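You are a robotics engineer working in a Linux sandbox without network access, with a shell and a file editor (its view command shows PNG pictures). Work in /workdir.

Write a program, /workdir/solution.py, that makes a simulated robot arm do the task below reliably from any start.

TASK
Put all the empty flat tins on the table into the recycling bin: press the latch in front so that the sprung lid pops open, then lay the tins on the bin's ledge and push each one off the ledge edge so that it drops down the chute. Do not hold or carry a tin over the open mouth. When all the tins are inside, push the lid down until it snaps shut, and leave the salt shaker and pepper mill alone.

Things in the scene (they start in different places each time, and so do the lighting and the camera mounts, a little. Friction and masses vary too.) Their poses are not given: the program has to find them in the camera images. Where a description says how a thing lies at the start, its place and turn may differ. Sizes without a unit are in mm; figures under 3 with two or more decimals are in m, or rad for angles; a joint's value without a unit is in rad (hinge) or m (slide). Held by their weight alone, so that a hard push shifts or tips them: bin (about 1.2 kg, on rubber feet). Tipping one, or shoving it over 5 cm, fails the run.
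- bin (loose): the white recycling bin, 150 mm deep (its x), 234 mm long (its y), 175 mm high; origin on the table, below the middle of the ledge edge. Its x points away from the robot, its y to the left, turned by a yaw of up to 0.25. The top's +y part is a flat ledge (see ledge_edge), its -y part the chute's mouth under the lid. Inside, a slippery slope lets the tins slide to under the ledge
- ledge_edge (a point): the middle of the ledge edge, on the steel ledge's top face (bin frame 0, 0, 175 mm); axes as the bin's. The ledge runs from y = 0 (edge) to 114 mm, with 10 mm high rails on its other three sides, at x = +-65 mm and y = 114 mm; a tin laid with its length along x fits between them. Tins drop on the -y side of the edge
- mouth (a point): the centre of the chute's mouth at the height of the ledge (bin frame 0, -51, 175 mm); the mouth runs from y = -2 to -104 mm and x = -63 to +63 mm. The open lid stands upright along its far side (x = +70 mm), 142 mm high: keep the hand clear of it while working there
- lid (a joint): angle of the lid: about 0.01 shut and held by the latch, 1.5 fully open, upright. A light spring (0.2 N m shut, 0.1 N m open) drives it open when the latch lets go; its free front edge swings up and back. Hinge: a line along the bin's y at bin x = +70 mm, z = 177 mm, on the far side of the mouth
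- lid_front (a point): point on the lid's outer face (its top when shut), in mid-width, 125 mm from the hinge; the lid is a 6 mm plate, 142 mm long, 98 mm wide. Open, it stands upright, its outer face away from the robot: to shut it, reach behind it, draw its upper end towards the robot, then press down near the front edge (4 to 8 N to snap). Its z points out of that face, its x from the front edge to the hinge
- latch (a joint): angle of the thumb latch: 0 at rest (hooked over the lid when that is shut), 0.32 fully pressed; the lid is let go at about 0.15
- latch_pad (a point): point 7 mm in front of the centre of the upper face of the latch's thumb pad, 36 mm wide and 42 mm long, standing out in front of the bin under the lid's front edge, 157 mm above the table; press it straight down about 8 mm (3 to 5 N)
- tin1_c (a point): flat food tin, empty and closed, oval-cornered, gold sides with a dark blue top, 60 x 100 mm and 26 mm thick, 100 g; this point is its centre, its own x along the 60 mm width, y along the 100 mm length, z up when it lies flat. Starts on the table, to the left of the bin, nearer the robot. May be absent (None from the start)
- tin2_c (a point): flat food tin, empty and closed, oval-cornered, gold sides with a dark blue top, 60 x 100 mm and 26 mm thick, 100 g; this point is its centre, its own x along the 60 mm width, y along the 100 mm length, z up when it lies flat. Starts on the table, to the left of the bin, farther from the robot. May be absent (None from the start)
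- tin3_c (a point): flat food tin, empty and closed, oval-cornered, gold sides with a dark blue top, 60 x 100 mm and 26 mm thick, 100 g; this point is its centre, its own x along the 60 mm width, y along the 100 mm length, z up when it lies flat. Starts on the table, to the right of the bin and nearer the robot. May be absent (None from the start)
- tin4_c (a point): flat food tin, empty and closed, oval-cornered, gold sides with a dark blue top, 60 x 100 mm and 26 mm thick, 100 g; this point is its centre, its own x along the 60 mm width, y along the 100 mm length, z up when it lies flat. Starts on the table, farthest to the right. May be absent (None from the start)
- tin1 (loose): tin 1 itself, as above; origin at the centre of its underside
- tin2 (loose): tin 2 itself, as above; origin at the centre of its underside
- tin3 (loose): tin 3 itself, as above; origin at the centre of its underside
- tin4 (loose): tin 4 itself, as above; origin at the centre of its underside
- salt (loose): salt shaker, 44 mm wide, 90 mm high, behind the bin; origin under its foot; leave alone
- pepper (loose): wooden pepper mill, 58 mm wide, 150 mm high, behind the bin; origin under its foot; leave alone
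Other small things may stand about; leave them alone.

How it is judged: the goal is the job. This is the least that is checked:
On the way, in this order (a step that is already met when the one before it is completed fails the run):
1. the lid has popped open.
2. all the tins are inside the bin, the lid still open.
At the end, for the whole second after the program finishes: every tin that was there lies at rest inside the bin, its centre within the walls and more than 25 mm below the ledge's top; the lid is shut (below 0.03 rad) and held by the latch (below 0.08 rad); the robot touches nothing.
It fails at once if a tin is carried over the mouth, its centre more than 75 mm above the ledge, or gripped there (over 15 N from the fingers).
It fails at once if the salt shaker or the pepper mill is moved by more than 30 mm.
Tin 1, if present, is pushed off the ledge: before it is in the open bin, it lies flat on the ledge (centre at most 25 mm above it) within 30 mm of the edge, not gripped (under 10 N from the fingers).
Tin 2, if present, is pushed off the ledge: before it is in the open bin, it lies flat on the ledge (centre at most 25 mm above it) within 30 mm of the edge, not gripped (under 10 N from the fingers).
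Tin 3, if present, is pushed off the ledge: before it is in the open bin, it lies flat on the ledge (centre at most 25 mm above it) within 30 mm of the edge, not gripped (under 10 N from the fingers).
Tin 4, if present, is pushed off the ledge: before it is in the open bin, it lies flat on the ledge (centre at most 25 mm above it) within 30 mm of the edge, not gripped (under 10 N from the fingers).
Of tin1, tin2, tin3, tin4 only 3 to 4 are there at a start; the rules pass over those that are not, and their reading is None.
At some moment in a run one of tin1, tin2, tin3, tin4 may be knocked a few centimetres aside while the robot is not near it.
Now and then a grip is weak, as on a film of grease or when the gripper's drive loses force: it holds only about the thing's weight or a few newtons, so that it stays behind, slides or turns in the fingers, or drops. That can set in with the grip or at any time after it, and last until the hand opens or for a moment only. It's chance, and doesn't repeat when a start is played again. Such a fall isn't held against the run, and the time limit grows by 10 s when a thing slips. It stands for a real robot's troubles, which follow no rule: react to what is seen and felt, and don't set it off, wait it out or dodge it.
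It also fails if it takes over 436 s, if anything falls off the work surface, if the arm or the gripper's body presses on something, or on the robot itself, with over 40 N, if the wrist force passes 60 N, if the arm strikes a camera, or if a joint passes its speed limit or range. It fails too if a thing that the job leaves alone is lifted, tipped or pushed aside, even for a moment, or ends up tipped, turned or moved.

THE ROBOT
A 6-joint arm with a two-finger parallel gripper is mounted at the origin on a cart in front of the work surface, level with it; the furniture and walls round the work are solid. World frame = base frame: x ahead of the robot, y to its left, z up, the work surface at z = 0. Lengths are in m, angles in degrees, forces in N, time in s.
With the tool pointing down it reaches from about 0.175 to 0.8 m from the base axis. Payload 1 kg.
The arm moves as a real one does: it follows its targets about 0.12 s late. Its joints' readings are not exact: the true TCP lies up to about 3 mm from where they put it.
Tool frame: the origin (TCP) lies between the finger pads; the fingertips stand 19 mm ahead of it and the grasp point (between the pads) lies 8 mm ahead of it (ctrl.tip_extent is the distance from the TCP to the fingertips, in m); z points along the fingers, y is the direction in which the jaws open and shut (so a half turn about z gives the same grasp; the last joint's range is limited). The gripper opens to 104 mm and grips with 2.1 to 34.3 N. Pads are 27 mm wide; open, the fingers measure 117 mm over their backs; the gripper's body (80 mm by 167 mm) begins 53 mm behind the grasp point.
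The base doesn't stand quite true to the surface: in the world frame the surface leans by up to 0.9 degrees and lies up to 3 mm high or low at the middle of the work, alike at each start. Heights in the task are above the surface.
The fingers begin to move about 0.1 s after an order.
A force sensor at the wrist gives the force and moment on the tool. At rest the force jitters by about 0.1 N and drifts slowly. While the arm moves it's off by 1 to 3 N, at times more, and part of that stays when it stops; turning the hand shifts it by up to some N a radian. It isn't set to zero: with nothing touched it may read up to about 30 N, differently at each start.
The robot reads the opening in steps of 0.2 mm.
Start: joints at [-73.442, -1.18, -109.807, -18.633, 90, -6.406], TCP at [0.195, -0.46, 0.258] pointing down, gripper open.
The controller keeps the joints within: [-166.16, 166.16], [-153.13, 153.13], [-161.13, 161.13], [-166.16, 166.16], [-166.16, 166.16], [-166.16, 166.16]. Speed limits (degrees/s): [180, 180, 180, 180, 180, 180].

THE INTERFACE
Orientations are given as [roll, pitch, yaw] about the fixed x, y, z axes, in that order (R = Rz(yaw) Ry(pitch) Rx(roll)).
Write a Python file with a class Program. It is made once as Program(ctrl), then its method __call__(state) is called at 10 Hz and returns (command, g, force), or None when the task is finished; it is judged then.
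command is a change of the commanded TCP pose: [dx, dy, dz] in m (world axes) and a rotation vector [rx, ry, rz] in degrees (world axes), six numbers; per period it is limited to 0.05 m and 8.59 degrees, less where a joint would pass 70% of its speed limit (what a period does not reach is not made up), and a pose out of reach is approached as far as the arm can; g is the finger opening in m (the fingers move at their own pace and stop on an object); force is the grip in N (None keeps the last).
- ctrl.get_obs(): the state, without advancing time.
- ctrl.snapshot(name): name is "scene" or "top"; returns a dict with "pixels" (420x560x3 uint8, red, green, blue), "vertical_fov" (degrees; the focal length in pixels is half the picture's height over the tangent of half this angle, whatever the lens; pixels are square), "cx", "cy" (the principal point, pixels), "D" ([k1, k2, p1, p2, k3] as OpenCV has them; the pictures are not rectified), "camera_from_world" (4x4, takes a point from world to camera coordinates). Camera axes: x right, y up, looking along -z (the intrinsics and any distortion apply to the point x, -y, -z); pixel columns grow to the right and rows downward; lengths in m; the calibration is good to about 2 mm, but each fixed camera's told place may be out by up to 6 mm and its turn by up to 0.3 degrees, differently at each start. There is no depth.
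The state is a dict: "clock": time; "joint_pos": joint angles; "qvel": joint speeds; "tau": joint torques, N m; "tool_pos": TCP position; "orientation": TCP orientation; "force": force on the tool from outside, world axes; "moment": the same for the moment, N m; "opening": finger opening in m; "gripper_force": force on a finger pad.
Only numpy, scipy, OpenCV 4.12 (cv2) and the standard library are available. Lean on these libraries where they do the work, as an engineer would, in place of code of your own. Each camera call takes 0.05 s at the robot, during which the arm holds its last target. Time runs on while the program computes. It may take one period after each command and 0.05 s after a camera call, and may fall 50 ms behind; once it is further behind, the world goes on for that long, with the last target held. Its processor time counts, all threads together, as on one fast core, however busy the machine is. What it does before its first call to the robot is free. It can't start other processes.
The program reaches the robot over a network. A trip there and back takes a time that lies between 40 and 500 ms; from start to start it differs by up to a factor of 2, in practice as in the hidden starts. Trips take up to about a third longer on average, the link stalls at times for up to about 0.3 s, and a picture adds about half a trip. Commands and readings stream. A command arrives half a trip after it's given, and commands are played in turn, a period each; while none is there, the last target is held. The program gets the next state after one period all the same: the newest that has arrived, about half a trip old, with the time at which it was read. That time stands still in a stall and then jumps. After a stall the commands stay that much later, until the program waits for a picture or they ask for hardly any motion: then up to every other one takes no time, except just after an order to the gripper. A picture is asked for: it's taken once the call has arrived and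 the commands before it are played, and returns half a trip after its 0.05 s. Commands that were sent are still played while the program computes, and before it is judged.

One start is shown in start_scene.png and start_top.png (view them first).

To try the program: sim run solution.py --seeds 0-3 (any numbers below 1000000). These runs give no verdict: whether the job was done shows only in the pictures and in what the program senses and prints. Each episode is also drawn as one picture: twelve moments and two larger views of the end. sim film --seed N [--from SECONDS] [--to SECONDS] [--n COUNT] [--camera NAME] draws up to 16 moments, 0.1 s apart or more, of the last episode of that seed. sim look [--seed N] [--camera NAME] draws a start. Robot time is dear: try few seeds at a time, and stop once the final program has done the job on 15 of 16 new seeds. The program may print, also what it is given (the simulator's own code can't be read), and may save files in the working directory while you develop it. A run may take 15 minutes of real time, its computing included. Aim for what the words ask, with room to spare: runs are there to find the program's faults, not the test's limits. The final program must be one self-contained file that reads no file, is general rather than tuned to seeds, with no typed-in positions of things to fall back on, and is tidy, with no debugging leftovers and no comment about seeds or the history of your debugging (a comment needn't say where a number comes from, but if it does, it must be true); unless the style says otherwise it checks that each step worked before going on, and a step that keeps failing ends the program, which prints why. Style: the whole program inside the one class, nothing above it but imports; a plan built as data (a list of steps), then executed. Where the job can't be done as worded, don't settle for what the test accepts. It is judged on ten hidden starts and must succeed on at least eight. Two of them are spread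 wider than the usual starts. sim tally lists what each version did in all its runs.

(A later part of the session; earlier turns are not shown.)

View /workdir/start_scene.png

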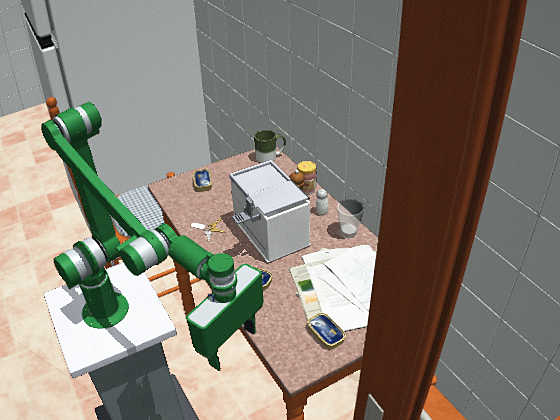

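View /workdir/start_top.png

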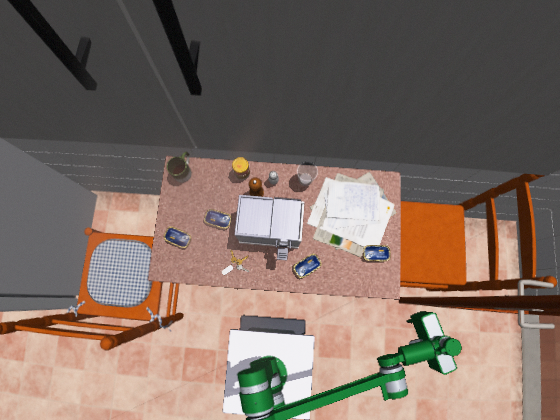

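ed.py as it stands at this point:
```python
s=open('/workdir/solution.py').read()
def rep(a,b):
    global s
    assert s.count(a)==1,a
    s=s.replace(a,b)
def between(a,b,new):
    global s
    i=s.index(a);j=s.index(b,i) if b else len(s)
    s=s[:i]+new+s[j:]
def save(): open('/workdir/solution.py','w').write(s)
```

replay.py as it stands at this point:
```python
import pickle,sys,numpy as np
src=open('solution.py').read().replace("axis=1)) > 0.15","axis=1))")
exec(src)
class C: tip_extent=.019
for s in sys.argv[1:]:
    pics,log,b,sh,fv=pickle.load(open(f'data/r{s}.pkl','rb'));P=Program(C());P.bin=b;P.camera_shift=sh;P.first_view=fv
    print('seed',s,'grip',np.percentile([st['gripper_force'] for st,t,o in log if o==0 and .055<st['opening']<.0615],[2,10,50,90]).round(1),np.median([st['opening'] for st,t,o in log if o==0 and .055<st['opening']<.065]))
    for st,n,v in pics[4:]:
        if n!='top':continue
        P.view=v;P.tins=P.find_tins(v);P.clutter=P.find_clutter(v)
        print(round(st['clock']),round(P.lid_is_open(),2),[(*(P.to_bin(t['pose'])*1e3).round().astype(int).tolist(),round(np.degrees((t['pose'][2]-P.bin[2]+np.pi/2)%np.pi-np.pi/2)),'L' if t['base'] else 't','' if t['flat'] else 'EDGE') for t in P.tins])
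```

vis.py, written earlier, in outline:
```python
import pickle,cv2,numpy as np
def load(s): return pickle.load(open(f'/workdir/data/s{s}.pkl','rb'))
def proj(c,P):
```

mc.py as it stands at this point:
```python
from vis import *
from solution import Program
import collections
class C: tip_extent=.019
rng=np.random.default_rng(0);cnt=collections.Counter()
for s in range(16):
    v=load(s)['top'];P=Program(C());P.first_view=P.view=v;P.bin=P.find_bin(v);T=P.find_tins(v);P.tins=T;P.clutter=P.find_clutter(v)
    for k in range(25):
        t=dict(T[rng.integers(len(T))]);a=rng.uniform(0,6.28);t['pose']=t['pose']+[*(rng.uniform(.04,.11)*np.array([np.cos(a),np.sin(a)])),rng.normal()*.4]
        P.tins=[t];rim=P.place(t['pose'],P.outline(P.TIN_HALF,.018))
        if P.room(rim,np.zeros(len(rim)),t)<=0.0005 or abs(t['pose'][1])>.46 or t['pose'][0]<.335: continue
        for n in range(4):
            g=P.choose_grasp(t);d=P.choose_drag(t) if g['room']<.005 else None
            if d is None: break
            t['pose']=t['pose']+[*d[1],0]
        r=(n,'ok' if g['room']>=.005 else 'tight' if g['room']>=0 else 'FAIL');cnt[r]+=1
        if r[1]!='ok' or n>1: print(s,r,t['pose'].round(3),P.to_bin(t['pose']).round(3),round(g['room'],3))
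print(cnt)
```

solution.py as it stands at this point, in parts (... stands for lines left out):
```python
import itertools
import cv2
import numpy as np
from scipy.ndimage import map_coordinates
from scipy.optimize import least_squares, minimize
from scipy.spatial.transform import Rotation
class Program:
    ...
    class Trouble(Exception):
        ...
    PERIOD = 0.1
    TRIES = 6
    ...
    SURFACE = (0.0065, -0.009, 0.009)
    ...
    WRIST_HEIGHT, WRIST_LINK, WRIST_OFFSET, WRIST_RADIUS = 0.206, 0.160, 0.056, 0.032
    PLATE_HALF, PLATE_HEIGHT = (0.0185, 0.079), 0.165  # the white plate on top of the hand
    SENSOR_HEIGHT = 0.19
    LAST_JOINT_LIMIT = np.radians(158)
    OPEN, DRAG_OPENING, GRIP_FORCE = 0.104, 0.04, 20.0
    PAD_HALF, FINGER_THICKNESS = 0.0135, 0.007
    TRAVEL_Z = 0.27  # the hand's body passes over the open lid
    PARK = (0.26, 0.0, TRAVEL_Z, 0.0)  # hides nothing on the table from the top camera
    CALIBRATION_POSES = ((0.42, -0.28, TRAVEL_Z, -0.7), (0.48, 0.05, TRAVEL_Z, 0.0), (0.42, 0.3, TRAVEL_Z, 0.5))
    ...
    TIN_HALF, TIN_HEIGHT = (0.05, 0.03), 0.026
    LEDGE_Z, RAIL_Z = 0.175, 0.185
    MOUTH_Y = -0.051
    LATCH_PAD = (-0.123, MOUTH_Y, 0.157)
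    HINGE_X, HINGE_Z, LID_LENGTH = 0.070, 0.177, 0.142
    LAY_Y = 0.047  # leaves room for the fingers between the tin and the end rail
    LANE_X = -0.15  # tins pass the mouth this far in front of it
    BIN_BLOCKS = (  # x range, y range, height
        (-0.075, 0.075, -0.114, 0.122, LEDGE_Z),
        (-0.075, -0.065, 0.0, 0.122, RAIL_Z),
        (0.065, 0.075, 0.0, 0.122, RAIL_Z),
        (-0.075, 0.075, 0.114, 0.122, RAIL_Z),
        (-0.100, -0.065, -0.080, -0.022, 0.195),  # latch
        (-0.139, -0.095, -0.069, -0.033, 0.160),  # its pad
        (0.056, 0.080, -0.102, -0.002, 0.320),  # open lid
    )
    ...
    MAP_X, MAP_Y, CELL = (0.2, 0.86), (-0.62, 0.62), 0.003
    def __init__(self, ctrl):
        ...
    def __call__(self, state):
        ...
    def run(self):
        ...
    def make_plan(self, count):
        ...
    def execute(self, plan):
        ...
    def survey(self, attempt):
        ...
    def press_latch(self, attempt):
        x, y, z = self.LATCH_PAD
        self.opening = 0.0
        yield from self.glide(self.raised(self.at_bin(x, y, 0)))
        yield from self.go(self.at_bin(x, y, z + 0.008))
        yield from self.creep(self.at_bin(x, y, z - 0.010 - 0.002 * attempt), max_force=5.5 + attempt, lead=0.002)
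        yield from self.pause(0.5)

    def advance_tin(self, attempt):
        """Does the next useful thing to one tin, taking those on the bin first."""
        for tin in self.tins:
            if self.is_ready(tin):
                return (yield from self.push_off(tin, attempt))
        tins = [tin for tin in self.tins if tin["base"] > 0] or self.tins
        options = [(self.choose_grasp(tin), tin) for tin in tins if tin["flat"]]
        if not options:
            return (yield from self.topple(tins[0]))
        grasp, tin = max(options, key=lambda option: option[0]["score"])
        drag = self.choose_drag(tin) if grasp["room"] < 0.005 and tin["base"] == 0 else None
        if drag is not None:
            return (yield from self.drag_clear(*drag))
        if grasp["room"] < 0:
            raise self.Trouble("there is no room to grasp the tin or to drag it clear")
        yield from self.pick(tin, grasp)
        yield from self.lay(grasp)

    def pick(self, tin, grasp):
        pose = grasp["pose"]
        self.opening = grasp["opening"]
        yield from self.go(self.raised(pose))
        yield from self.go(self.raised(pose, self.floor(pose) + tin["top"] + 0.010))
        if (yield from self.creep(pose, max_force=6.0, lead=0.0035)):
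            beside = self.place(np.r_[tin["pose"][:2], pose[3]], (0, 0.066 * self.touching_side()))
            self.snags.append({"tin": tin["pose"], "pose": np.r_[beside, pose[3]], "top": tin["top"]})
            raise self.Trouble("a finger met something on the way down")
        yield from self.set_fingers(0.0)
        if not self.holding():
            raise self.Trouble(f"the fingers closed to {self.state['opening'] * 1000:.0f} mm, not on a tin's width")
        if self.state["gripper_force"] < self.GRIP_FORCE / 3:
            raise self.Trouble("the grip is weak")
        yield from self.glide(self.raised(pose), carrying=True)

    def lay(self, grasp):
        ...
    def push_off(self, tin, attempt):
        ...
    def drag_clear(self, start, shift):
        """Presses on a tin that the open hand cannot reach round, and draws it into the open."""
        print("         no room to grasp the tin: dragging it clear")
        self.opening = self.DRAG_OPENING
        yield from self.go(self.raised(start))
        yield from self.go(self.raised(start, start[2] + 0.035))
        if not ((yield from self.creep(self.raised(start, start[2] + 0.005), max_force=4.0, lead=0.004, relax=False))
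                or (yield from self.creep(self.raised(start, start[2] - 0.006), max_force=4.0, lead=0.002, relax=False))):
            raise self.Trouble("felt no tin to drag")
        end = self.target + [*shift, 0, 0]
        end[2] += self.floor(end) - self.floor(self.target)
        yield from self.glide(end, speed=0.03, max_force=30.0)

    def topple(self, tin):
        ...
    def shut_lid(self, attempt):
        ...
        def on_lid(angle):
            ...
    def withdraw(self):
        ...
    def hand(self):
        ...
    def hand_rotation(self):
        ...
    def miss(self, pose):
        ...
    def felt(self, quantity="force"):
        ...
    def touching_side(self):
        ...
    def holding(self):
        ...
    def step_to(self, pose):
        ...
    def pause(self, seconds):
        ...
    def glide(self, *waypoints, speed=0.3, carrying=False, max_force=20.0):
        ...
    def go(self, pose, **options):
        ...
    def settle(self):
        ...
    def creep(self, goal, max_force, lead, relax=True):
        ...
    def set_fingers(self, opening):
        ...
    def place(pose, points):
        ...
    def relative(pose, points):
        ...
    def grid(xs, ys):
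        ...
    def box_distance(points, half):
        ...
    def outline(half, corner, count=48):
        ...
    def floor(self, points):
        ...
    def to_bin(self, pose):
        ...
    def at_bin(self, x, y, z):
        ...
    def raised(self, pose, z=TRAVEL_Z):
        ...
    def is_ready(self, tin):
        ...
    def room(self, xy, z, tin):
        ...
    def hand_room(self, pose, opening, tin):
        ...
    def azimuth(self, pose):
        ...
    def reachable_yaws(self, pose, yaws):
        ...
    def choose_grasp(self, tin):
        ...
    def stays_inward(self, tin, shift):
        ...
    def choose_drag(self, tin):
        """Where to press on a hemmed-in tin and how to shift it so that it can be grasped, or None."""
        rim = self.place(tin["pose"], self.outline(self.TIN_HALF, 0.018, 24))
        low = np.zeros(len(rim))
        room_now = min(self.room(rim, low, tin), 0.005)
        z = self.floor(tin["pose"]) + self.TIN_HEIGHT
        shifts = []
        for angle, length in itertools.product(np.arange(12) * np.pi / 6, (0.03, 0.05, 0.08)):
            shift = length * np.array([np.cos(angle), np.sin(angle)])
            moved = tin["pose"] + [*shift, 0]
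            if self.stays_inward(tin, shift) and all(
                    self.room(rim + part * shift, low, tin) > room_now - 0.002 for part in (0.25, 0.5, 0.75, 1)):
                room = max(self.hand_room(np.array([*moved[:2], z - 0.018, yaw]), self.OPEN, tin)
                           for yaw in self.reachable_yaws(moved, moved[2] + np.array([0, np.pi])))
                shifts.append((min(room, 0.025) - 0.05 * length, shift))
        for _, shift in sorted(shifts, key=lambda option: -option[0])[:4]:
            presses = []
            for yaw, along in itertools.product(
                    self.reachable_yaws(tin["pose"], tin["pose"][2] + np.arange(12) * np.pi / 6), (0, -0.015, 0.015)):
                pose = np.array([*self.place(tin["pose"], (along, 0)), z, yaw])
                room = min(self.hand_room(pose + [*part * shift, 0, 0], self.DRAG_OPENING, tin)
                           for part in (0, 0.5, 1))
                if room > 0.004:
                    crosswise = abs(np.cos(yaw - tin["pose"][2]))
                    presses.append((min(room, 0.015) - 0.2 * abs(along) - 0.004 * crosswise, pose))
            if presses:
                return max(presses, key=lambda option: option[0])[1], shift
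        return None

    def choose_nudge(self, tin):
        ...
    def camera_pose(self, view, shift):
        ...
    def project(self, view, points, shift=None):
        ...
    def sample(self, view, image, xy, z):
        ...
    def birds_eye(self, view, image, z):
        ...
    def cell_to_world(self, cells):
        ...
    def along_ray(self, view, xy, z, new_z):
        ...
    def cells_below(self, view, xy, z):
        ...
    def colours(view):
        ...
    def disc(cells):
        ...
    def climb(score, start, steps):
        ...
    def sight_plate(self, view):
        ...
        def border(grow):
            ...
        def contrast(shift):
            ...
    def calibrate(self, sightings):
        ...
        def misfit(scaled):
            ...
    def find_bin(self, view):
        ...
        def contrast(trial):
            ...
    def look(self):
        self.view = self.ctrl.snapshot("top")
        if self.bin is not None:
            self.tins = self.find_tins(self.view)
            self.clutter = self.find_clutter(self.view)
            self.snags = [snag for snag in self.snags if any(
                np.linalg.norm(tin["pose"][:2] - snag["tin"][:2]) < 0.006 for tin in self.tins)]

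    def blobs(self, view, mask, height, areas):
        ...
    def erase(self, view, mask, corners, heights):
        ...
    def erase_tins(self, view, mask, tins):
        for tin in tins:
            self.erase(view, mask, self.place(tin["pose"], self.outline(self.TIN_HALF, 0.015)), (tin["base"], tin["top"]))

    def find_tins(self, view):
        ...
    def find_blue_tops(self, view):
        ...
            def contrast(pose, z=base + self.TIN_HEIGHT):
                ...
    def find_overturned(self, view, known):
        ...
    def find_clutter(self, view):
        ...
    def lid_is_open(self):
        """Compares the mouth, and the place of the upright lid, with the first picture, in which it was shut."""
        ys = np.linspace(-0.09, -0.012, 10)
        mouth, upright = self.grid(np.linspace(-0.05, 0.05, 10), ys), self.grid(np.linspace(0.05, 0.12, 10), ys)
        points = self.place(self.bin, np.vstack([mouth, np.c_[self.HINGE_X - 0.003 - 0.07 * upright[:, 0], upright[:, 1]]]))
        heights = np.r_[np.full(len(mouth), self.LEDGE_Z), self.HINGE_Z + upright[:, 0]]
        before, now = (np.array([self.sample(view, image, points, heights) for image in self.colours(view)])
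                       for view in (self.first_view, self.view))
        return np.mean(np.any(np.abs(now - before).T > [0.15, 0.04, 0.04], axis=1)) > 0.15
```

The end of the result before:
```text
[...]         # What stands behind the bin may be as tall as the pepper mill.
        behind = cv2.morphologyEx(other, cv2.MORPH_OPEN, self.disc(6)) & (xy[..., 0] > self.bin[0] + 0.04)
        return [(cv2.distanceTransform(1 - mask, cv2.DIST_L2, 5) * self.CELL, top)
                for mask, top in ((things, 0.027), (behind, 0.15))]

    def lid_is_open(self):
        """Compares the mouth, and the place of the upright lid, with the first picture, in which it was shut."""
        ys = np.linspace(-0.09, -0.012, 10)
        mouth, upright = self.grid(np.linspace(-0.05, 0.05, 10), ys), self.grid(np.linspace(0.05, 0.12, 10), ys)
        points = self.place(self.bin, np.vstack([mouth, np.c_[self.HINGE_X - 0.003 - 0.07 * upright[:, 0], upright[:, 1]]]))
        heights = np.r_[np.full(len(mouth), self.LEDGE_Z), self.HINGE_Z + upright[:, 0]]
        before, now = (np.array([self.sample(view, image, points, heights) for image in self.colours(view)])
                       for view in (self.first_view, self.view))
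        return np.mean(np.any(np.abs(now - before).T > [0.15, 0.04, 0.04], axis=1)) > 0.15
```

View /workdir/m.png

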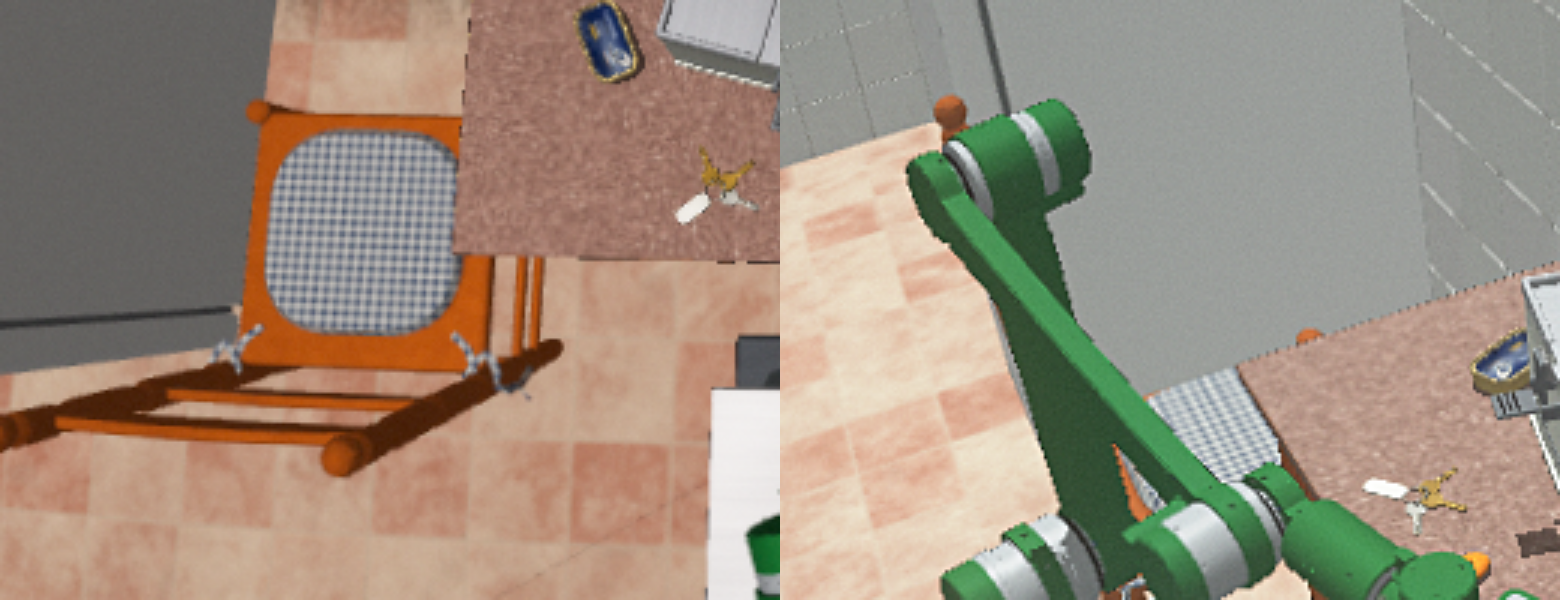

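```bash
cd /workdir; python3 - <<'E'
from ed import *
import ed
between("        if not ((yield from self.creep(self.raised(start, start[2] + 0.005)","        end = self.target +",'''        for height, lead in ((0.005, 0.004), (-0.006, 0.002)):
            if (yield from self.creep(self.raised(start, start[2] + height), max_force=4.0, lead=lead, relax=False)):
                break
        else:
            raise self.Trouble("felt no tin to drag")
''')
rep('''            self.erase(view, mask, self.place(tin["pose"], self.outline(self.TIN_HALF, 0.015)), (tin["base"], tin["top"]))''','''            rim = self.place(tin["pose"], self.outline(self.TIN_HALF, 0.015))
            self.erase(view, mask, rim, (tin["base"], tin["top"]))''')
between("        mouth, upright = self.grid","        before, now = (np.array([self.sample",'''        mouth = self.grid(np.linspace(-0.05, 0.05, 10), ys)
        rise, y = self.grid(np.linspace(0.05, 0.12, 10), ys).T
        points = self.place(self.bin, np.vstack([mouth, np.c_[self.HINGE_X - 0.003 - 0.07 * rise, y]]))
        heights = np.r_[np.full(len(mouth), self.LEDGE_Z), self.HINGE_Z + rise]
''')
ed.save()
E
python3 replay.py 11 | cut -c1-60 | tail -4; wc -l solution.py; sim run solution.py --seeds 100-103 | tee final.log
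```

```text
242 0.92 [(-16, 61, 41, 'L', '')]
262 0.94 [(1, 46, 0, 'L', '')]
276 0.93 []
291 0.0 []
768 solution.py
seed 100: ran (209.69 s, 0.73 s of it while the program computed)
  peaks (forces smoothed over 0.04 s; joint_speed as a share of its limit): {'wrist_N': 18.38, 'joint_speed': 0.45}
  printed:
      0.0 s: find the bin and the tins
     13.4 s: open the lid
     24.0 s: lay tin 1 of 4 on the ledge
     49.4 s: push tin 1 of 4 off the ledge
     64.4 s: lay tin 2 of 4 on the ledge
     95.7 s: push tin 2 of 4 off the ledge
    110.2 s: lay tin 3 of 4 on the ledge
    134.5 s: push tin 3 of 4 off the ledge
    149.0 s: lay tin 4 of 4 on the ledge
    177.2 s: push tin 4 of 4 off the ledge
    191.6 s: shut the lid
    done: no tin is left in sight and the lid is shut
seed 101: ran (168.72 s, 0.57 s of it while the program computed)
  peaks (forces smoothed over 0.04 s; joint_speed as a share of its limit): {'wrist_N': 16.32, 'joint_speed': 0.45}
  printed:
      0.0 s: find the bin and the tins
     13.3 s: open the lid
     24.2 s: lay tin 1 of 3 on the ledge
     51.6 s: push tin 1 of 3 off the ledge
     66.5 s: lay tin 2 of 3 on the ledge
     92.6 s: push tin 2 of 3 off the ledge
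    107.6 s: lay tin 3 of 3 on the ledge
    133.5 s: push tin 3 of 3 off the ledge
    148.0 s: shut the lid
    done: no tin is left in sight and the lid is shut
seed 102: ran (168.83 s, 0.8 s of it while the program computed)
  peaks (forces smoothed over 0.04 s; joint_speed as a share of its limit): {'wrist_N': 17.16, 'joint_speed': 0.43}
  printed:
      0.0 s: find the bin and the tins
     12.6 s: open the lid
     21.6 s: lay tin 1 of 3 on the ledge
             the grip is weak
     36.6 s: lay tin 1 of 3 on the ledge (try 2)
     60.4 s: push tin 1 of 3 off the ledge
     73.3 s: lay tin 2 of 3 on the ledge
     99.5 s: push tin 2 of 3 off the ledge
    112.5 s: lay tin 3 of 3 on the ledge
    137.8 s: push tin 3 of 3 off the ledge
    150.5 s: shut the lid
    done: no tin is left in sight and the lid is shut
seed 103: ran (220.77 s, 1.07 s of it while the program computed)
  peaks (forces smoothed over 0.04 s; joint_speed as a share of its limit): {'wrist_N': 18.04, 'joint_speed': 0.46}
  printed:
      0.0 s: find the bin and the tins
     13.9 s: open the lid
     25.1 s: lay tin 1 of 3 on the ledge
     54.6 s: push tin 1 of 3 off the ledge
     70.8 s: lay tin 2 of 3 on the ledge
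     99.2 s: push tin 2 of 3 off the ledge
    115.3 s: lay tin 3 of 3 on the ledge
             a finger met something on the way down
    133.4 s: lay tin 3 of 3 on the ledge (try 2)
             no room to grasp the tin: dragging it clear
    155.4 s: lay tin 3 of 3 on the ledge (try 3)
    184.8 s: push tin 3 of 3 off the ledge
    201.0 s: shut the lid
    done: no tin is left in sight and the lid is shut
seed 100 drawn, picture: /workdir/pics/film_33_100.png
seed 101 drawn, picture: /workdir/pics/film_33_101.png
seed 102 drawn, picture: /workdir/pics/film_33_102.png
seed 103 drawn, picture: /workdir/pics/film_33_103.png
4 run
```

```bash
cd /workdir; cat > ver.py <<'E'
import re,subprocess,sys,cv2,numpy as np
t=open('final.log').read();rows=[]
for s in sys.argv[1:]:
    blk=re.findall(rf'seed {s}: ran \(([\d.]+) s.*?([\d.]+) s: shut the lid',t,re.S)[-1]
    o=subprocess.run(f'sim film --seed {s} --from 0 --to {float(blk[1])-.5} --n 2 --camera top',shell=True,capture_output=True,text=True).stdout
    a=cv2.imread(re.search(r'/workdir\S+png',o)[0]);w=a.shape[1]//2;h=w*3//4
    e=cv2.imread(re.findall(rf'seed {s} drawn, picture: (\S+)',t)[-1])[675:,:600]
    cr=lambda im:cv2.resize(cv2.resize(im,(600,450))[150:335,150:450],None,fx=2.1,fy=2.1,interpolation=cv2.INTER_CUBIC)
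    r=np.hstack([cr(a[:h,:w]),cr(a[:h,w:]),cr(e)]);cv2.putText(r,s,(5,25),0,.8,(0,255,255),2);rows.append(r)
cv2.imwrite('m.png',np.vstack(rows))
E
python3 ver.py 100 101 102 103
```

View /workdir/m.png

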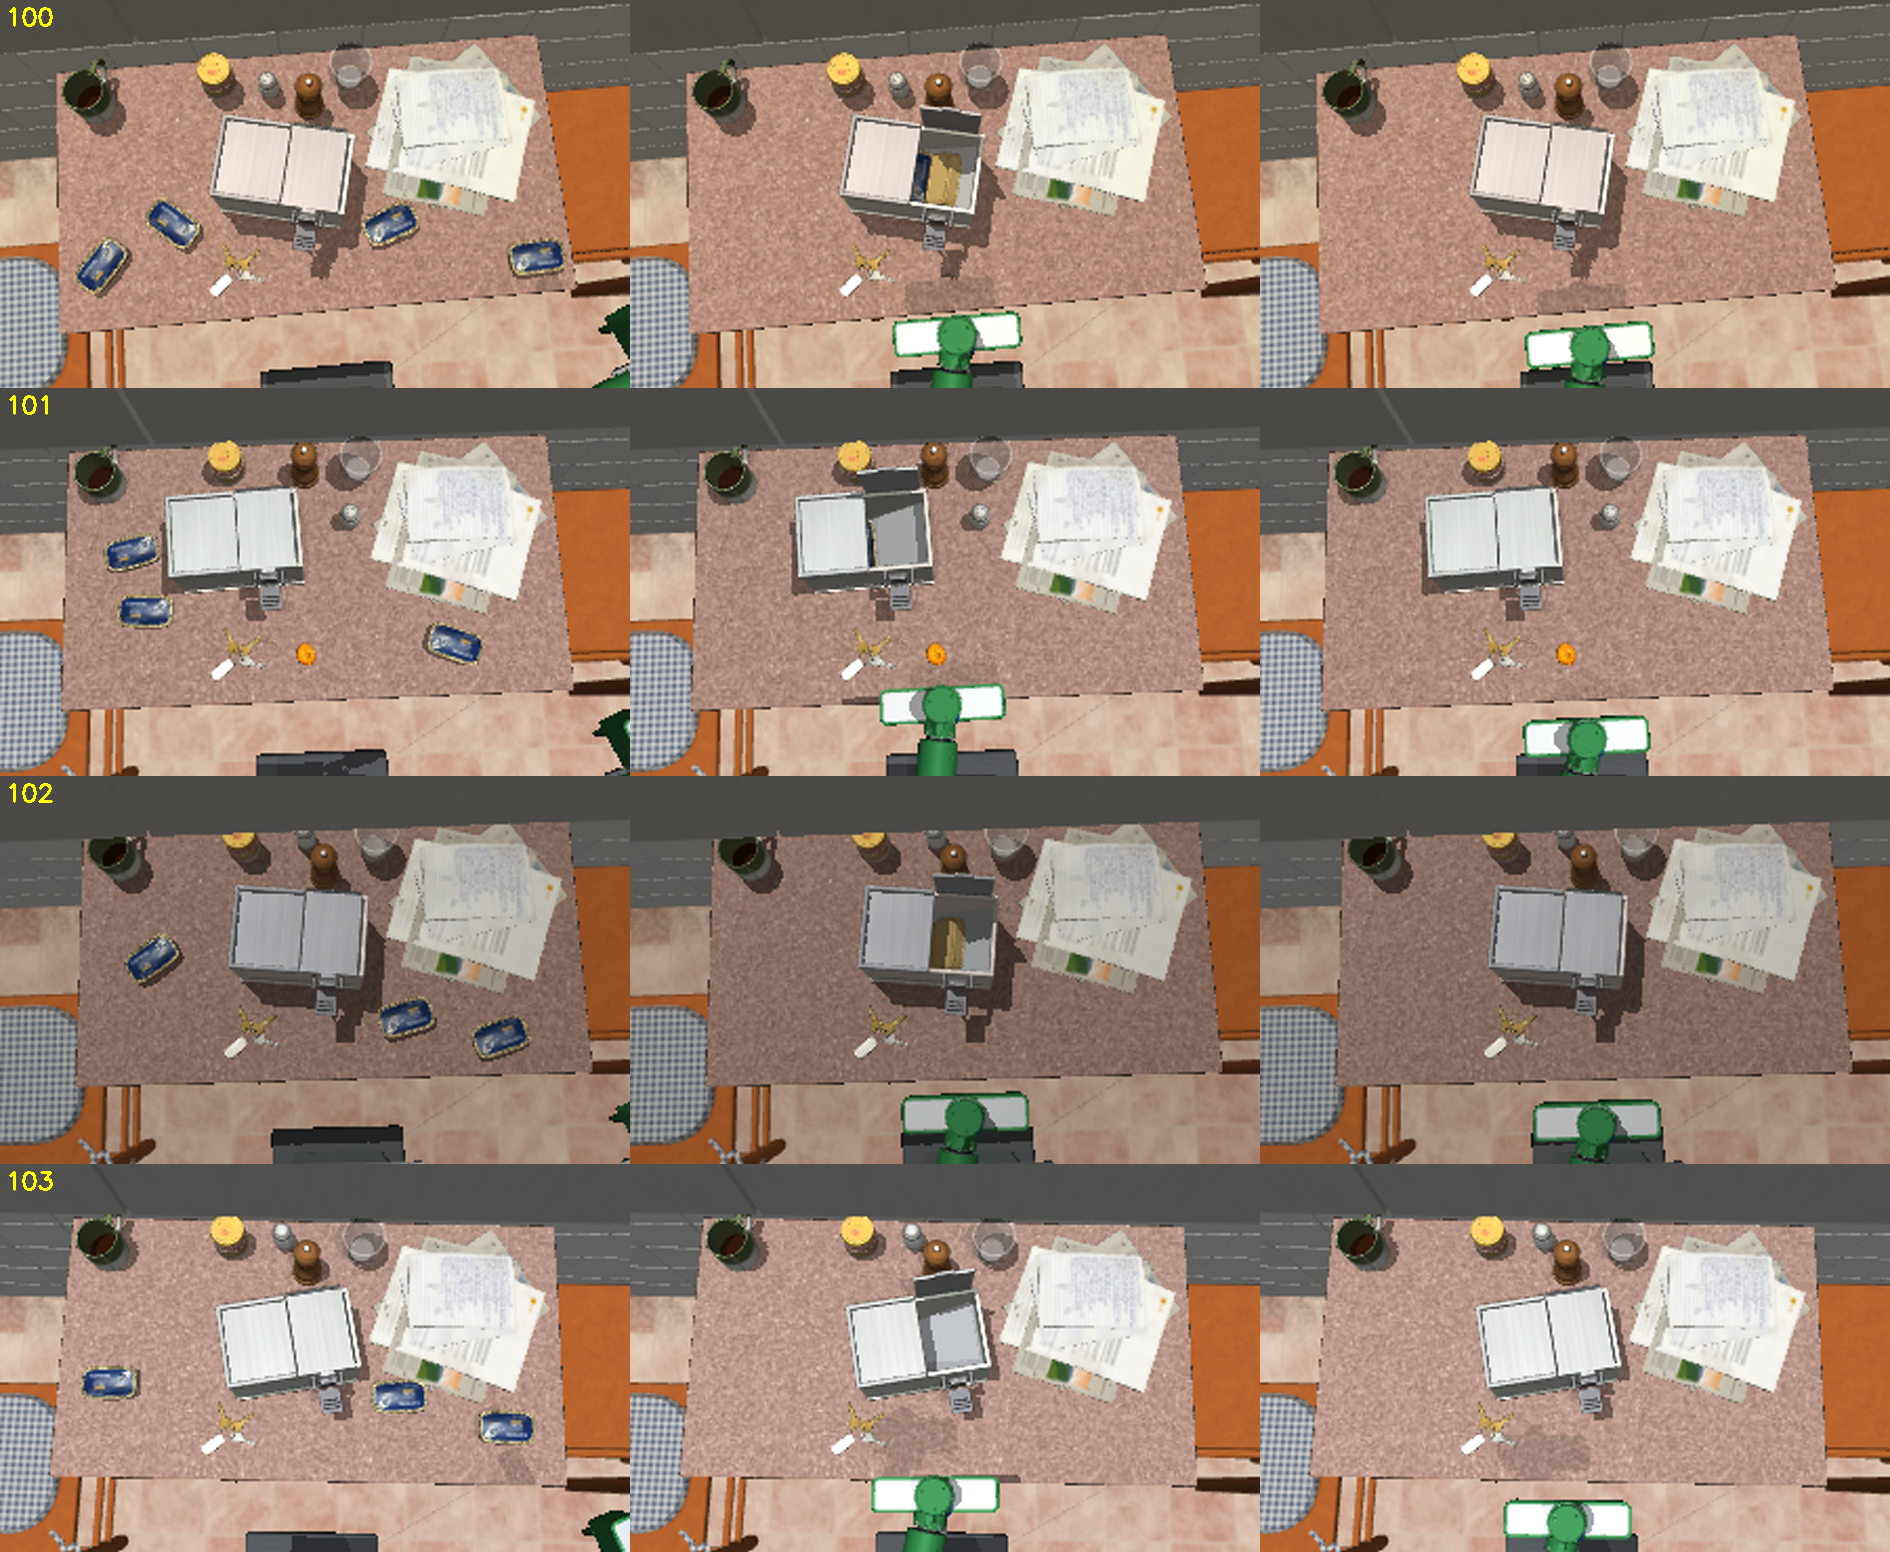

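```bash
cd /workdir; for c in scene top; do f=$(sim film --seed 100 --from 191.3 --to 191.4 --n 1 --camera $c | grep -o '/workdir.*png'); cp $f f_$c.png; done; python3 -c "
import cv2,numpy as np
a=cv2.imread('f_scene.png');b=cv2.imread('f_top.png');print(a.shape)
k=a.shape[1]/560
c=lambda im,x,y:cv2.resize(im[int((y-60)*k):int((y+60)*k),int((x-60)*k):int((x+60)*k)],(840,840),interpolation=cv2.INTER_CUBIC)
cv2.imwrite('m.png',np.hstack([c(a,295,200),c(b,275,215)]))"
```

View /workdir/m.png

```bash
cd /workdir; sim run solution.py --seeds 104-107 | tee -a final.log
```

```text
(450, 1200, 3)
```

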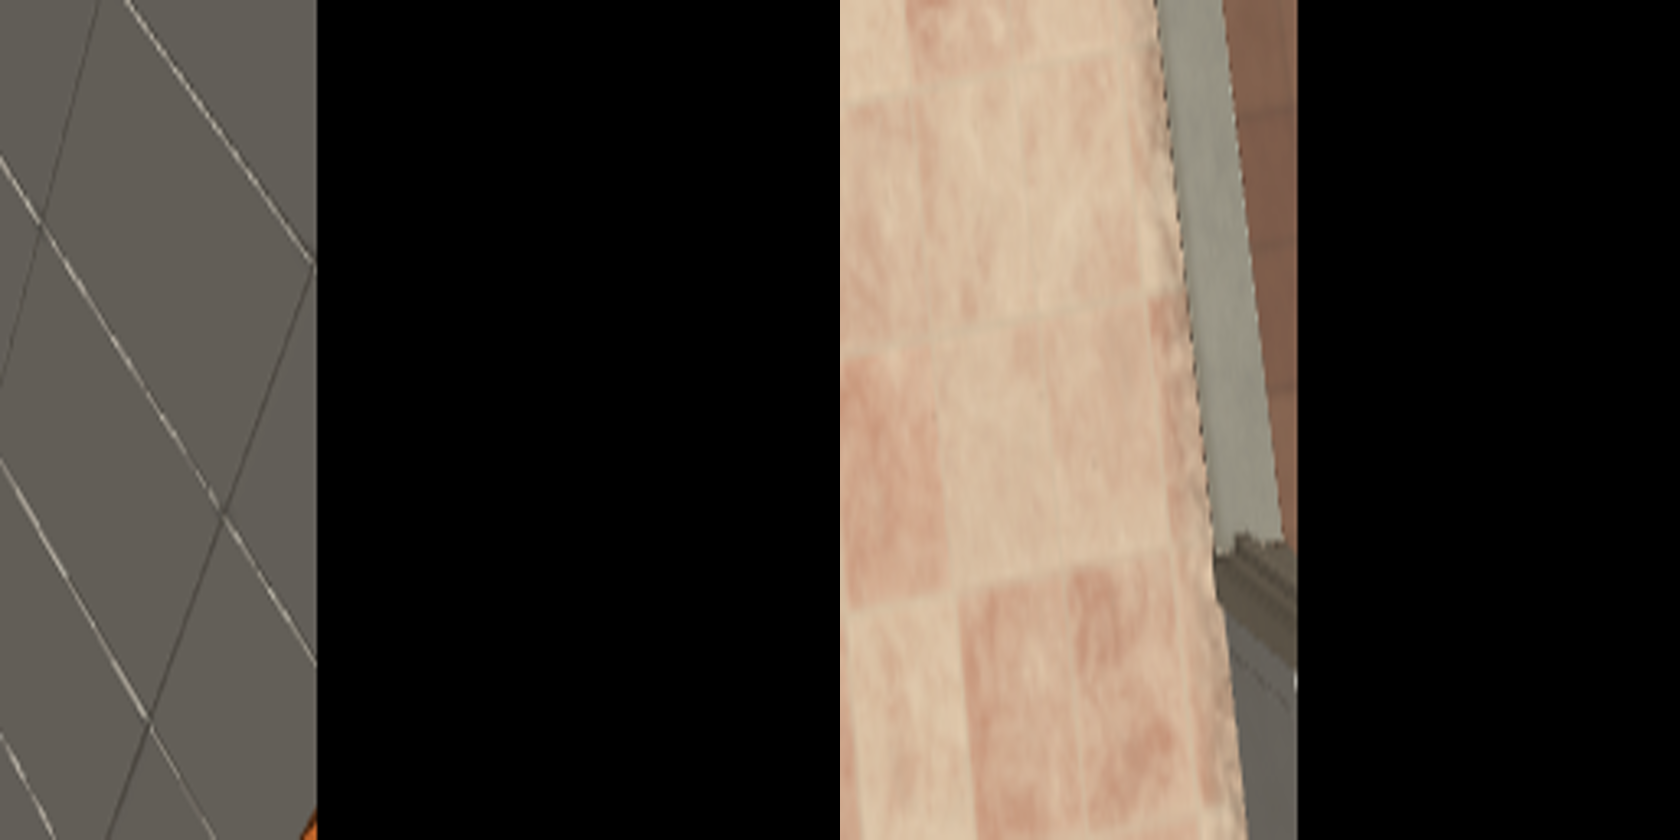

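```text
seed 104: ran (201.16 s, 1.13 s of it while the program computed)
  peaks (forces smoothed over 0.04 s; joint_speed as a share of its limit): {'wrist_N': 17.8, 'joint_speed': 0.48}
  printed:
      0.0 s: find the bin and the tins
     12.4 s: open the lid
     22.4 s: lay tin 1 of 3 on the ledge
     50.1 s: push tin 1 of 3 off the ledge
     64.2 s: lay tin 2 of 3 on the ledge
             no room to grasp the tin: dragging it clear
     82.6 s: lay tin 2 of 3 on the ledge (try 2)
    108.8 s: push tin 2 of 3 off the ledge
    122.9 s: lay tin 3 of 3 on the ledge
             no room to grasp the tin: dragging it clear
    142.9 s: lay tin 3 of 3 on the ledge (try 2)
    168.9 s: push tin 3 of 3 off the ledge
    183.3 s: shut the lid
    done: no tin is left in sight and the lid is shut
seed 105: ran (91.68 s, 3.05 s of it while the program computed)
  peaks (forces smoothed over 0.04 s; joint_speed as a share of its limit): {'wrist_N': 8.17, 'joint_speed': 0.49}
  printed:
      0.0 s: find the bin and the tins
     13.6 s: open the lid
     25.1 s: lay tin 1 of 3 on the ledge
             a finger met something on the way down
     37.0 s: lay tin 1 of 3 on the ledge (try 2)
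     66.3 s: push tin 1 of 3 off the ledge
     81.4 s: lay tin 2 of 3 on the ledge
             there is no room to grasp the tin or to drag it clear
     82.7 s: lay tin 2 of 3 on the ledge (try 2)
             there is no room to grasp the tin or to drag it clear
     84.1 s: lay tin 2 of 3 on the ledge (try 3)
             there is no room to grasp the tin or to drag it clear
     85.5 s: lay tin 2 of 3 on the ledge (try 4)
             there is no room to grasp the tin or to drag it clear
     86.9 s: lay tin 2 of 3 on the ledge (try 5)
             there is no room to grasp the tin or to drag it clear
     88.2 s: lay tin 2 of 3 on the ledge (try 6)
             there is no room to grasp the tin or to drag it clear
    giving up: could not lay tin 2 of 3 on the ledge in 6 tries
seed 106: ran (174.76 s, 0.65 s of it while the program computed)
  peaks (forces smoothed over 0.04 s; joint_speed as a share of its limit): {'wrist_N': 17.23, 'joint_speed': 0.39}
  printed:
      0.0 s: find the bin and the tins
     13.8 s: open the lid
     25.0 s: lay tin 1 of 3 on the ledge
     51.7 s: push tin 1 of 3 off the ledge
     67.5 s: lay tin 2 of 3 on the ledge
     96.0 s: push tin 2 of 3 off the ledge
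    111.7 s: lay tin 3 of 3 on the ledge
    139.2 s: push tin 3 of 3 off the ledge
    155.2 s: shut the lid
    done: no tin is left in sight and the lid is shut
seed 107: ran (220.14 s, 1.3 s of it while the program computed)
  peaks (forces smoothed over 0.04 s; joint_speed as a share of its limit): {'wrist_N': 17.46, 'joint_speed': 0.43}
  printed:
      0.0 s: find the bin and the tins
     12.7 s: open the lid
     23.2 s: lay tin 1 of 4 on the ledge
     45.5 s: push tin 1 of 4 off the ledge
     59.4 s: lay tin 2 of 4 on the ledge
     85.9 s: push tin 2 of 4 off the ledge
     99.6 s: lay tin 3 of 4 on the ledge
    130.6 s: push tin 3 of 4 off the ledge
    144.0 s: lay tin 4 of 4 on the ledge
             no room to grasp the tin: dragging it clear
    164.0 s: lay tin 4 of 4 on the ledge (try 2)
    187.8 s: push tin 4 of 4 off the ledge
    201.6 s: shut the lid
    done: no tin is left in sight and the lid is shut
seed 104 drawn, picture: /workdir/pics/film_37_104.png
seed 105 drawn, picture: /workdir/pics/film_37_105.png
seed 106 drawn, picture: /workdir/pics/film_37_106.png
seed 107 drawn, picture: /workdir/pics/film_37_107.png
4 run
```

```bash
cd /workdir; python3 -c "
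import cv2,numpy as np
a=cv2.imread('f_scene.png');b=cv2.imread('f_top.png');e=cv2.imread('pics/film_37_105.png')[675:]
k=600/560
c=lambda im,x,y,h=60:cv2.resize(im[int((y-h)*k):int((y+h)*k),int((x-h)*k):int((x+h)*k)],(840,840),interpolation=cv2.INTER_CUBIC)
cv2.imwrite('m.png',np.vstack([np.hstack([c(a,295,200),c(b,275,215)]),np.hstack([c(e,275,225,140),c(e[:,600:],275,230,140)])]))"
```

View /workdir/m.png

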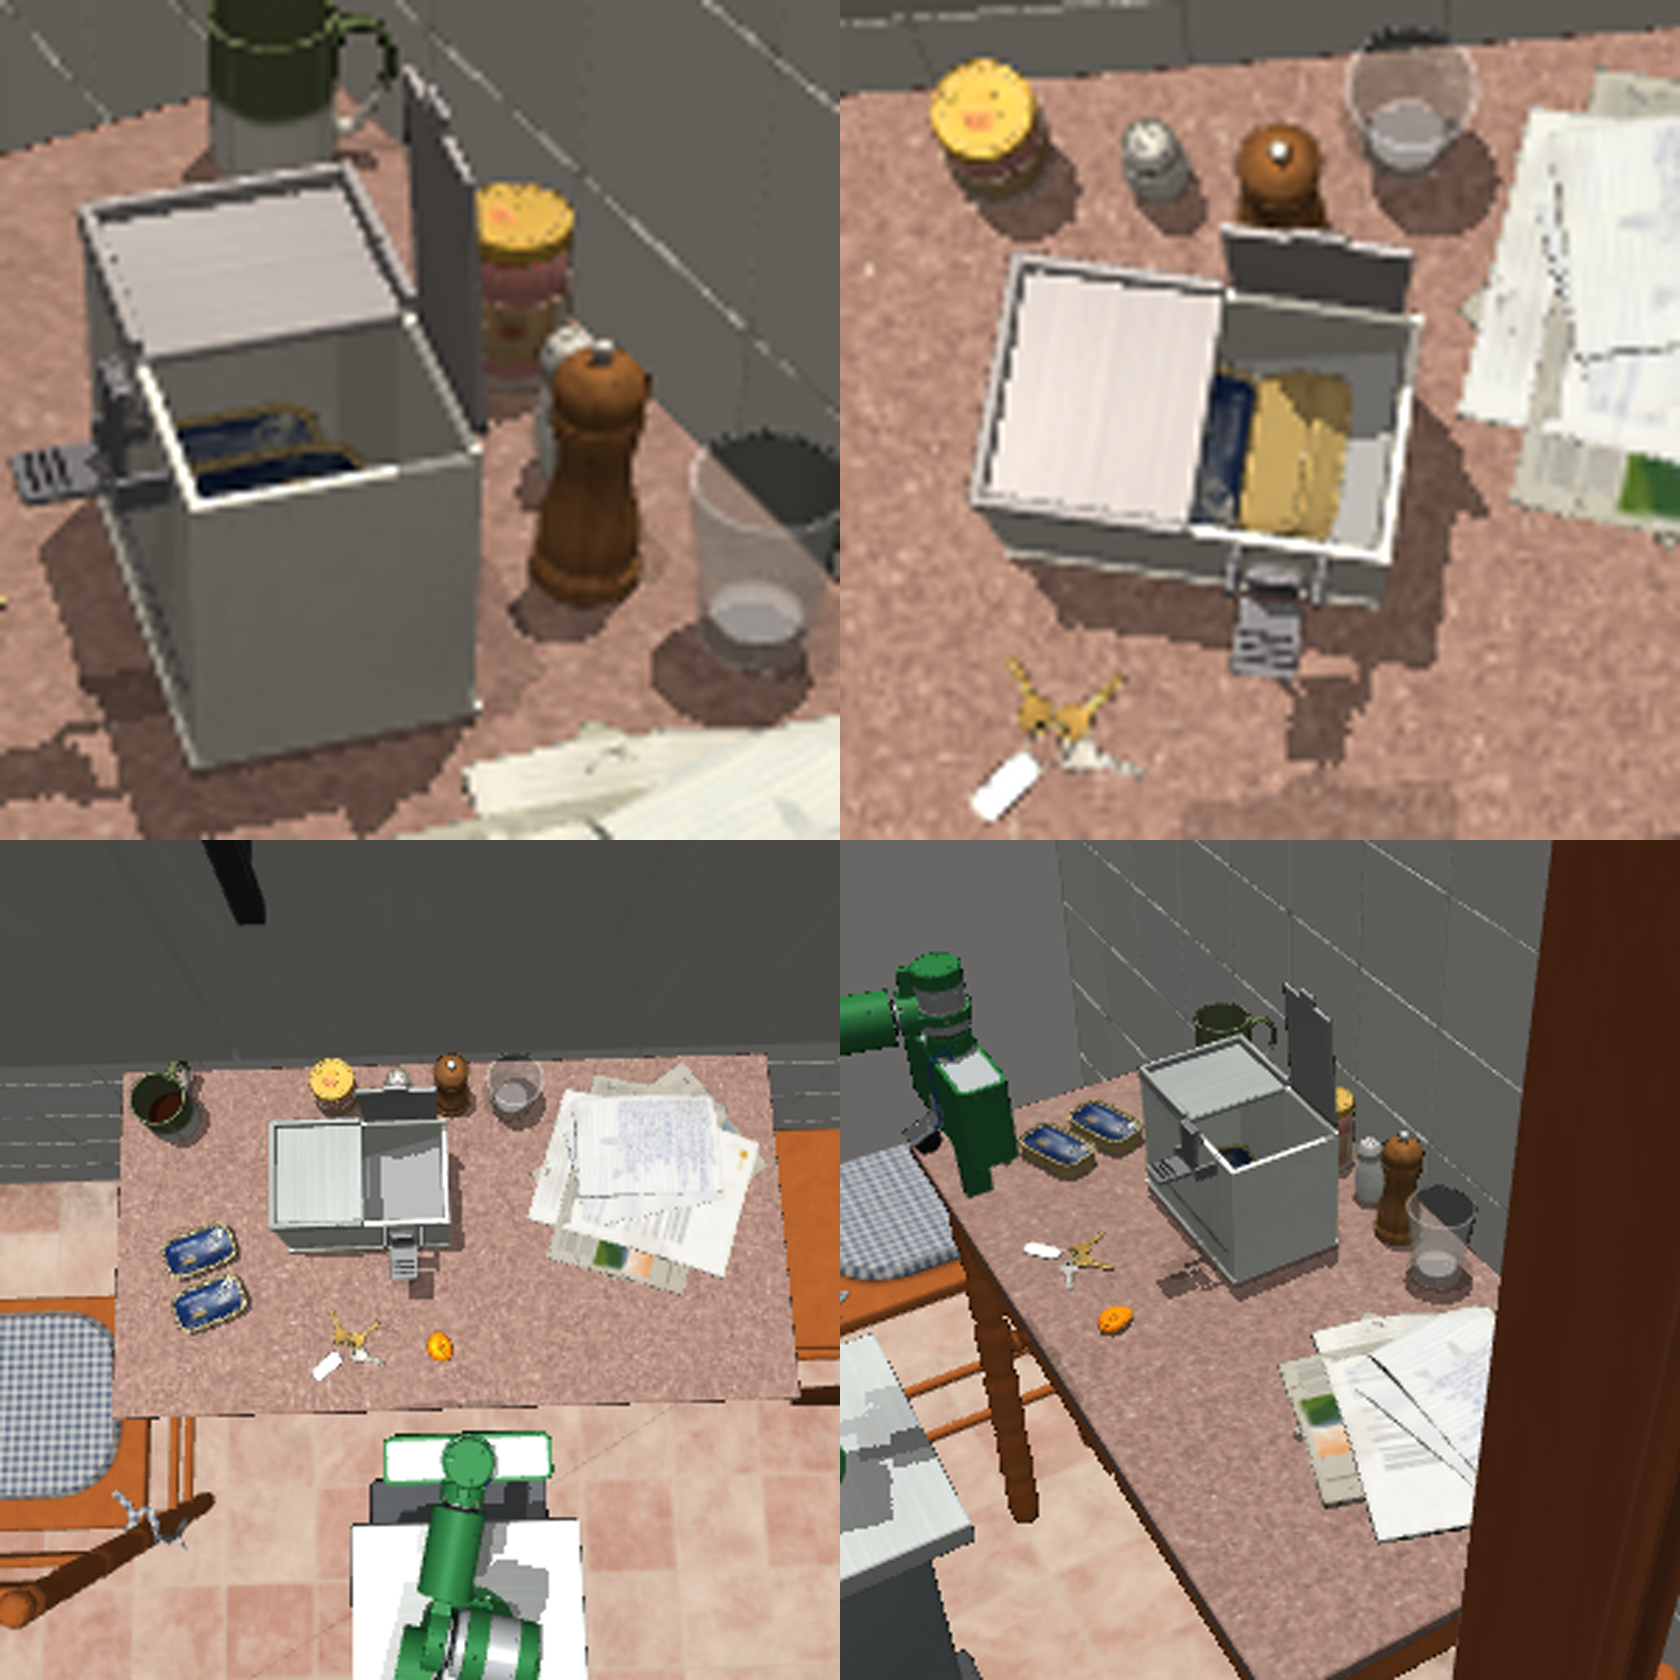

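```bash
cd /workdir; cp solution.py v1.py; python3 - <<'E'
from ed import *
import ed
between("    def advance_tin","    def pick",'''    def advance_tin(self, attempt):
        """Does the next useful thing to one tin, taking those on the bin first."""
        for tin in self.tins:
            if self.is_ready(tin):
                return self.push_off(tin, attempt)
        tins = [tin for tin in self.tins if tin["base"] > 0] or self.tins
        options = sorted(((tin, self.choose_grasp(tin)) for tin in tins if tin["flat"]),
                         key=lambda option: -option[1]["score"])
        for tin, grasp in options:
            if grasp["room"] >= 0.005:
                return self.move_to_ledge(tin, grasp)
        for tin, _ in options:
            drag = self.choose_drag(tin) if tin["base"] == 0 else None
            if drag is not None:
                return self.drag_clear(*drag)
        for tin, grasp in options:
            if grasp["room"] >= 0:
                return self.move_to_ledge(tin, grasp)
        for tin in tins:
            if not tin["flat"]:
                return self.topple(tin)
        self.snags = []
        raise self.Trouble("there is no room to grasp a tin or to drag one clear")

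    def move_to_ledge(self, tin, grasp):
        yield from self.pick(tin, grasp)
        yield from self.lay(grasp)

''')
rep('''            self.snags = [snag for snag in self.snags if any(
                np.linalg.norm(tin["pose"][:2] - snag["tin"][:2]) < 0.006 for tin in self.tins)]
''','''            self.snags = list(filter(self.is_unexplained, self.snags))

    def is_unexplained(self, snag):
        """Whether the tin still lies where a finger met something, and no other tin accounts for it."""
        near = [tin for tin in self.tins
                if self.box_distance(self.relative(tin["pose"], snag["pose"][:2]), self.TIN_HALF) < 0.045]
        return len(near) == 1 and np.linalg.norm(near[0]["pose"][:2] - snag["tin"][:2]) < 0.006
''')
rep("key=lambda option: -option[0])[:4]:","key=lambda option: -option[0]):")
ed.save()
E
sed -n '/def choose_drag/,/def choose_nudge/p' solution.py
cat > mc.py <<'E'
from vis import *
from solution import Program
import collections,sys,time
from multiprocessing import Pool
class C: tip_extent=.019
class Q(Program):
    def move_to_ledge(s,t,g): return ('pick',t,g)
    def drag_clear(s,a,b): return ('drag',a,b)
def one(s):
    rng=np.random.default_rng(s);out=[]
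    v=load(s)['top'];P=Q(C());P.first_view=P.view=v;P.bin=P.find_bin(v);T=P.find_tins(v);P.tins=T;P.clutter=P.find_clutter(v)
    for k in range(150):
        P.tins=[dict(t) for t in T];i=rng.integers(len(T));t=P.tins[i];a=rng.uniform(0,6.28)
        t['pose']=t['pose']+[*(rng.uniform(.03,.12)*np.array([np.cos(a),np.sin(a)])),rng.normal()*.25]
        rim=P.place(t['pose'],P.outline(P.TIN_HALF,.018));r=P.room(rim,np.zeros(len(rim)),t)
        if r<=0.0003 or r>.03 or abs(t['pose'][1])>.47 or t['pose'][0]<.335: continue
        drags=0;res='ok';tm=0
        while P.tins:
            t0=time.time()
            try: a=P.advance_tin(0)
            except P.Trouble: res='FAIL';break
            tm=max(tm,time.time()-t0)
            if a[0]=='pick':
                if a[2]['room']<.005: res='tight'
                P.tins=[u for u in P.tins if u is not a[1]]
            else:
                drags+=1;u=min(P.tins,key=lambda u:np.linalg.norm(u['pose'][:2]-a[1][:2]));u['pose']=u['pose']+[*a[2],0]
                if drags>5: res='LOOP';break
        out.append((res,drags))
        if res!='ok' or drags>2: print(s,res,drags,round(tm,1),P.bin.round(2),[u['pose'].round(3) for u in P.tins],flush=True)
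    return out
if __name__=='__main__':
    print(collections.Counter(sum(Pool(4).map(one,range(16)),[])))
E
OMP_NUM_THREADS=1 python3 mc.py
```

```text
    def choose_drag(self, tin):
        """Where to press on a hemmed-in tin and how to shift it so that it can be grasped, or None."""
        rim = self.place(tin["pose"], self.outline(self.TIN_HALF, 0.018, 24))
        low = np.zeros(len(rim))
        room_now = min(self.room(rim, low, tin), 0.005)
        z = self.floor(tin["pose"]) + self.TIN_HEIGHT
        shifts = []
        for angle, length in itertools.product(np.arange(12) * np.pi / 6, (0.03, 0.05, 0.08)):
            shift = length * np.array([np.cos(angle), np.sin(angle)])
            moved = tin["pose"] + [*shift, 0]
            if self.stays_inward(tin, shift) and all(
                    self.room(rim + part * shift, low, tin) > room_now - 0.002 for part in (0.25, 0.5, 0.75, 1)):
                room = max(self.hand_room(np.array([*moved[:2], z - 0.018, yaw]), self.OPEN, tin)
                           for yaw in self.reachable_yaws(moved, moved[2] + np.array([0, np.pi])))
                shifts.append((min(room, 0.025) - 0.05 * length, shift))
        for _, shift in sorted(shifts, key=lambda option: -option[0]):
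            presses = []
            for yaw, along in itertools.product(
                    self.reachable_yaws(tin["pose"], tin["pose"][2] + np.arange(12) * np.pi / 6), (0, -0.015, 0.015)):
                pose = np.array([*self.place(tin["pose"], (along, 0)), z, yaw])
                room = min(self.hand_room(pose + [*part * shift, 0, 0], self.DRAG_OPENING, tin)
                           for part in (0, 0.5, 1))
                if room > 0.004:
                    crosswise = abs(np.cos(yaw - tin["pose"][2]))
                    presses.append((min(room, 0.015) - 0.2 * abs(along) - 0.004 * crosswise, pose))
            if presses:
                return max(presses, key=lambda option: option[0])[1], shift
        return None

    def choose_nudge(self, tin):
1 tight 0 0.9 [0.59 0.03 0.22] []
3 tight 0 1.3 [0.55 0.1  0.04] []
1 ok 3 0.2 [0.59 0.03 0.22] []
2 FAIL 0 0.2 [ 0.58  0.02 -0.2 ] [array([0.605, 0.199, 0.07 ])]
5 tight 0 1.2 [ 0.58  0.01 -0.11] []
6 tight 0 1.5 [ 0.56  0.1  -0.06] []
5 tight 0 1.4 [ 0.58  0.01 -0.11] []
4 ok 3 0.3 [ 0.55  0.13 -0.22] []
5 tight 0 1.2 [ 0.58  0.01 -0.11] []
11 tight 0 1.2 [ 0.59  0.01 -0.24] []
9 tight 1 1.7 [0.63 0.06 0.14] []
12 tight 0 1.3 [ 0.62  0.1  -0.17] []
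11 tight 0 0.1 [ 0.59  0.01 -0.24] []
11 tight 0 0.6 [ 0.59  0.01 -0.24] []
12 tight 0 1.2 [ 0.62  0.1  -0.17] []
13 ok 3 0.3 [ 0.57  0.02 -0.12] []
14 tight 0 1.1 [0.62 0.14 0.18] []
12 tight 0 1.1 [ 0.62  0.1  -0.17] []
Counter({('ok', 0): 415, ('ok', 1): 128, ('tight', 0): 13, ('ok', 3): 3, ('ok', 2): 3, ('FAIL', 0): 1, ('tight', 1): 1})
```

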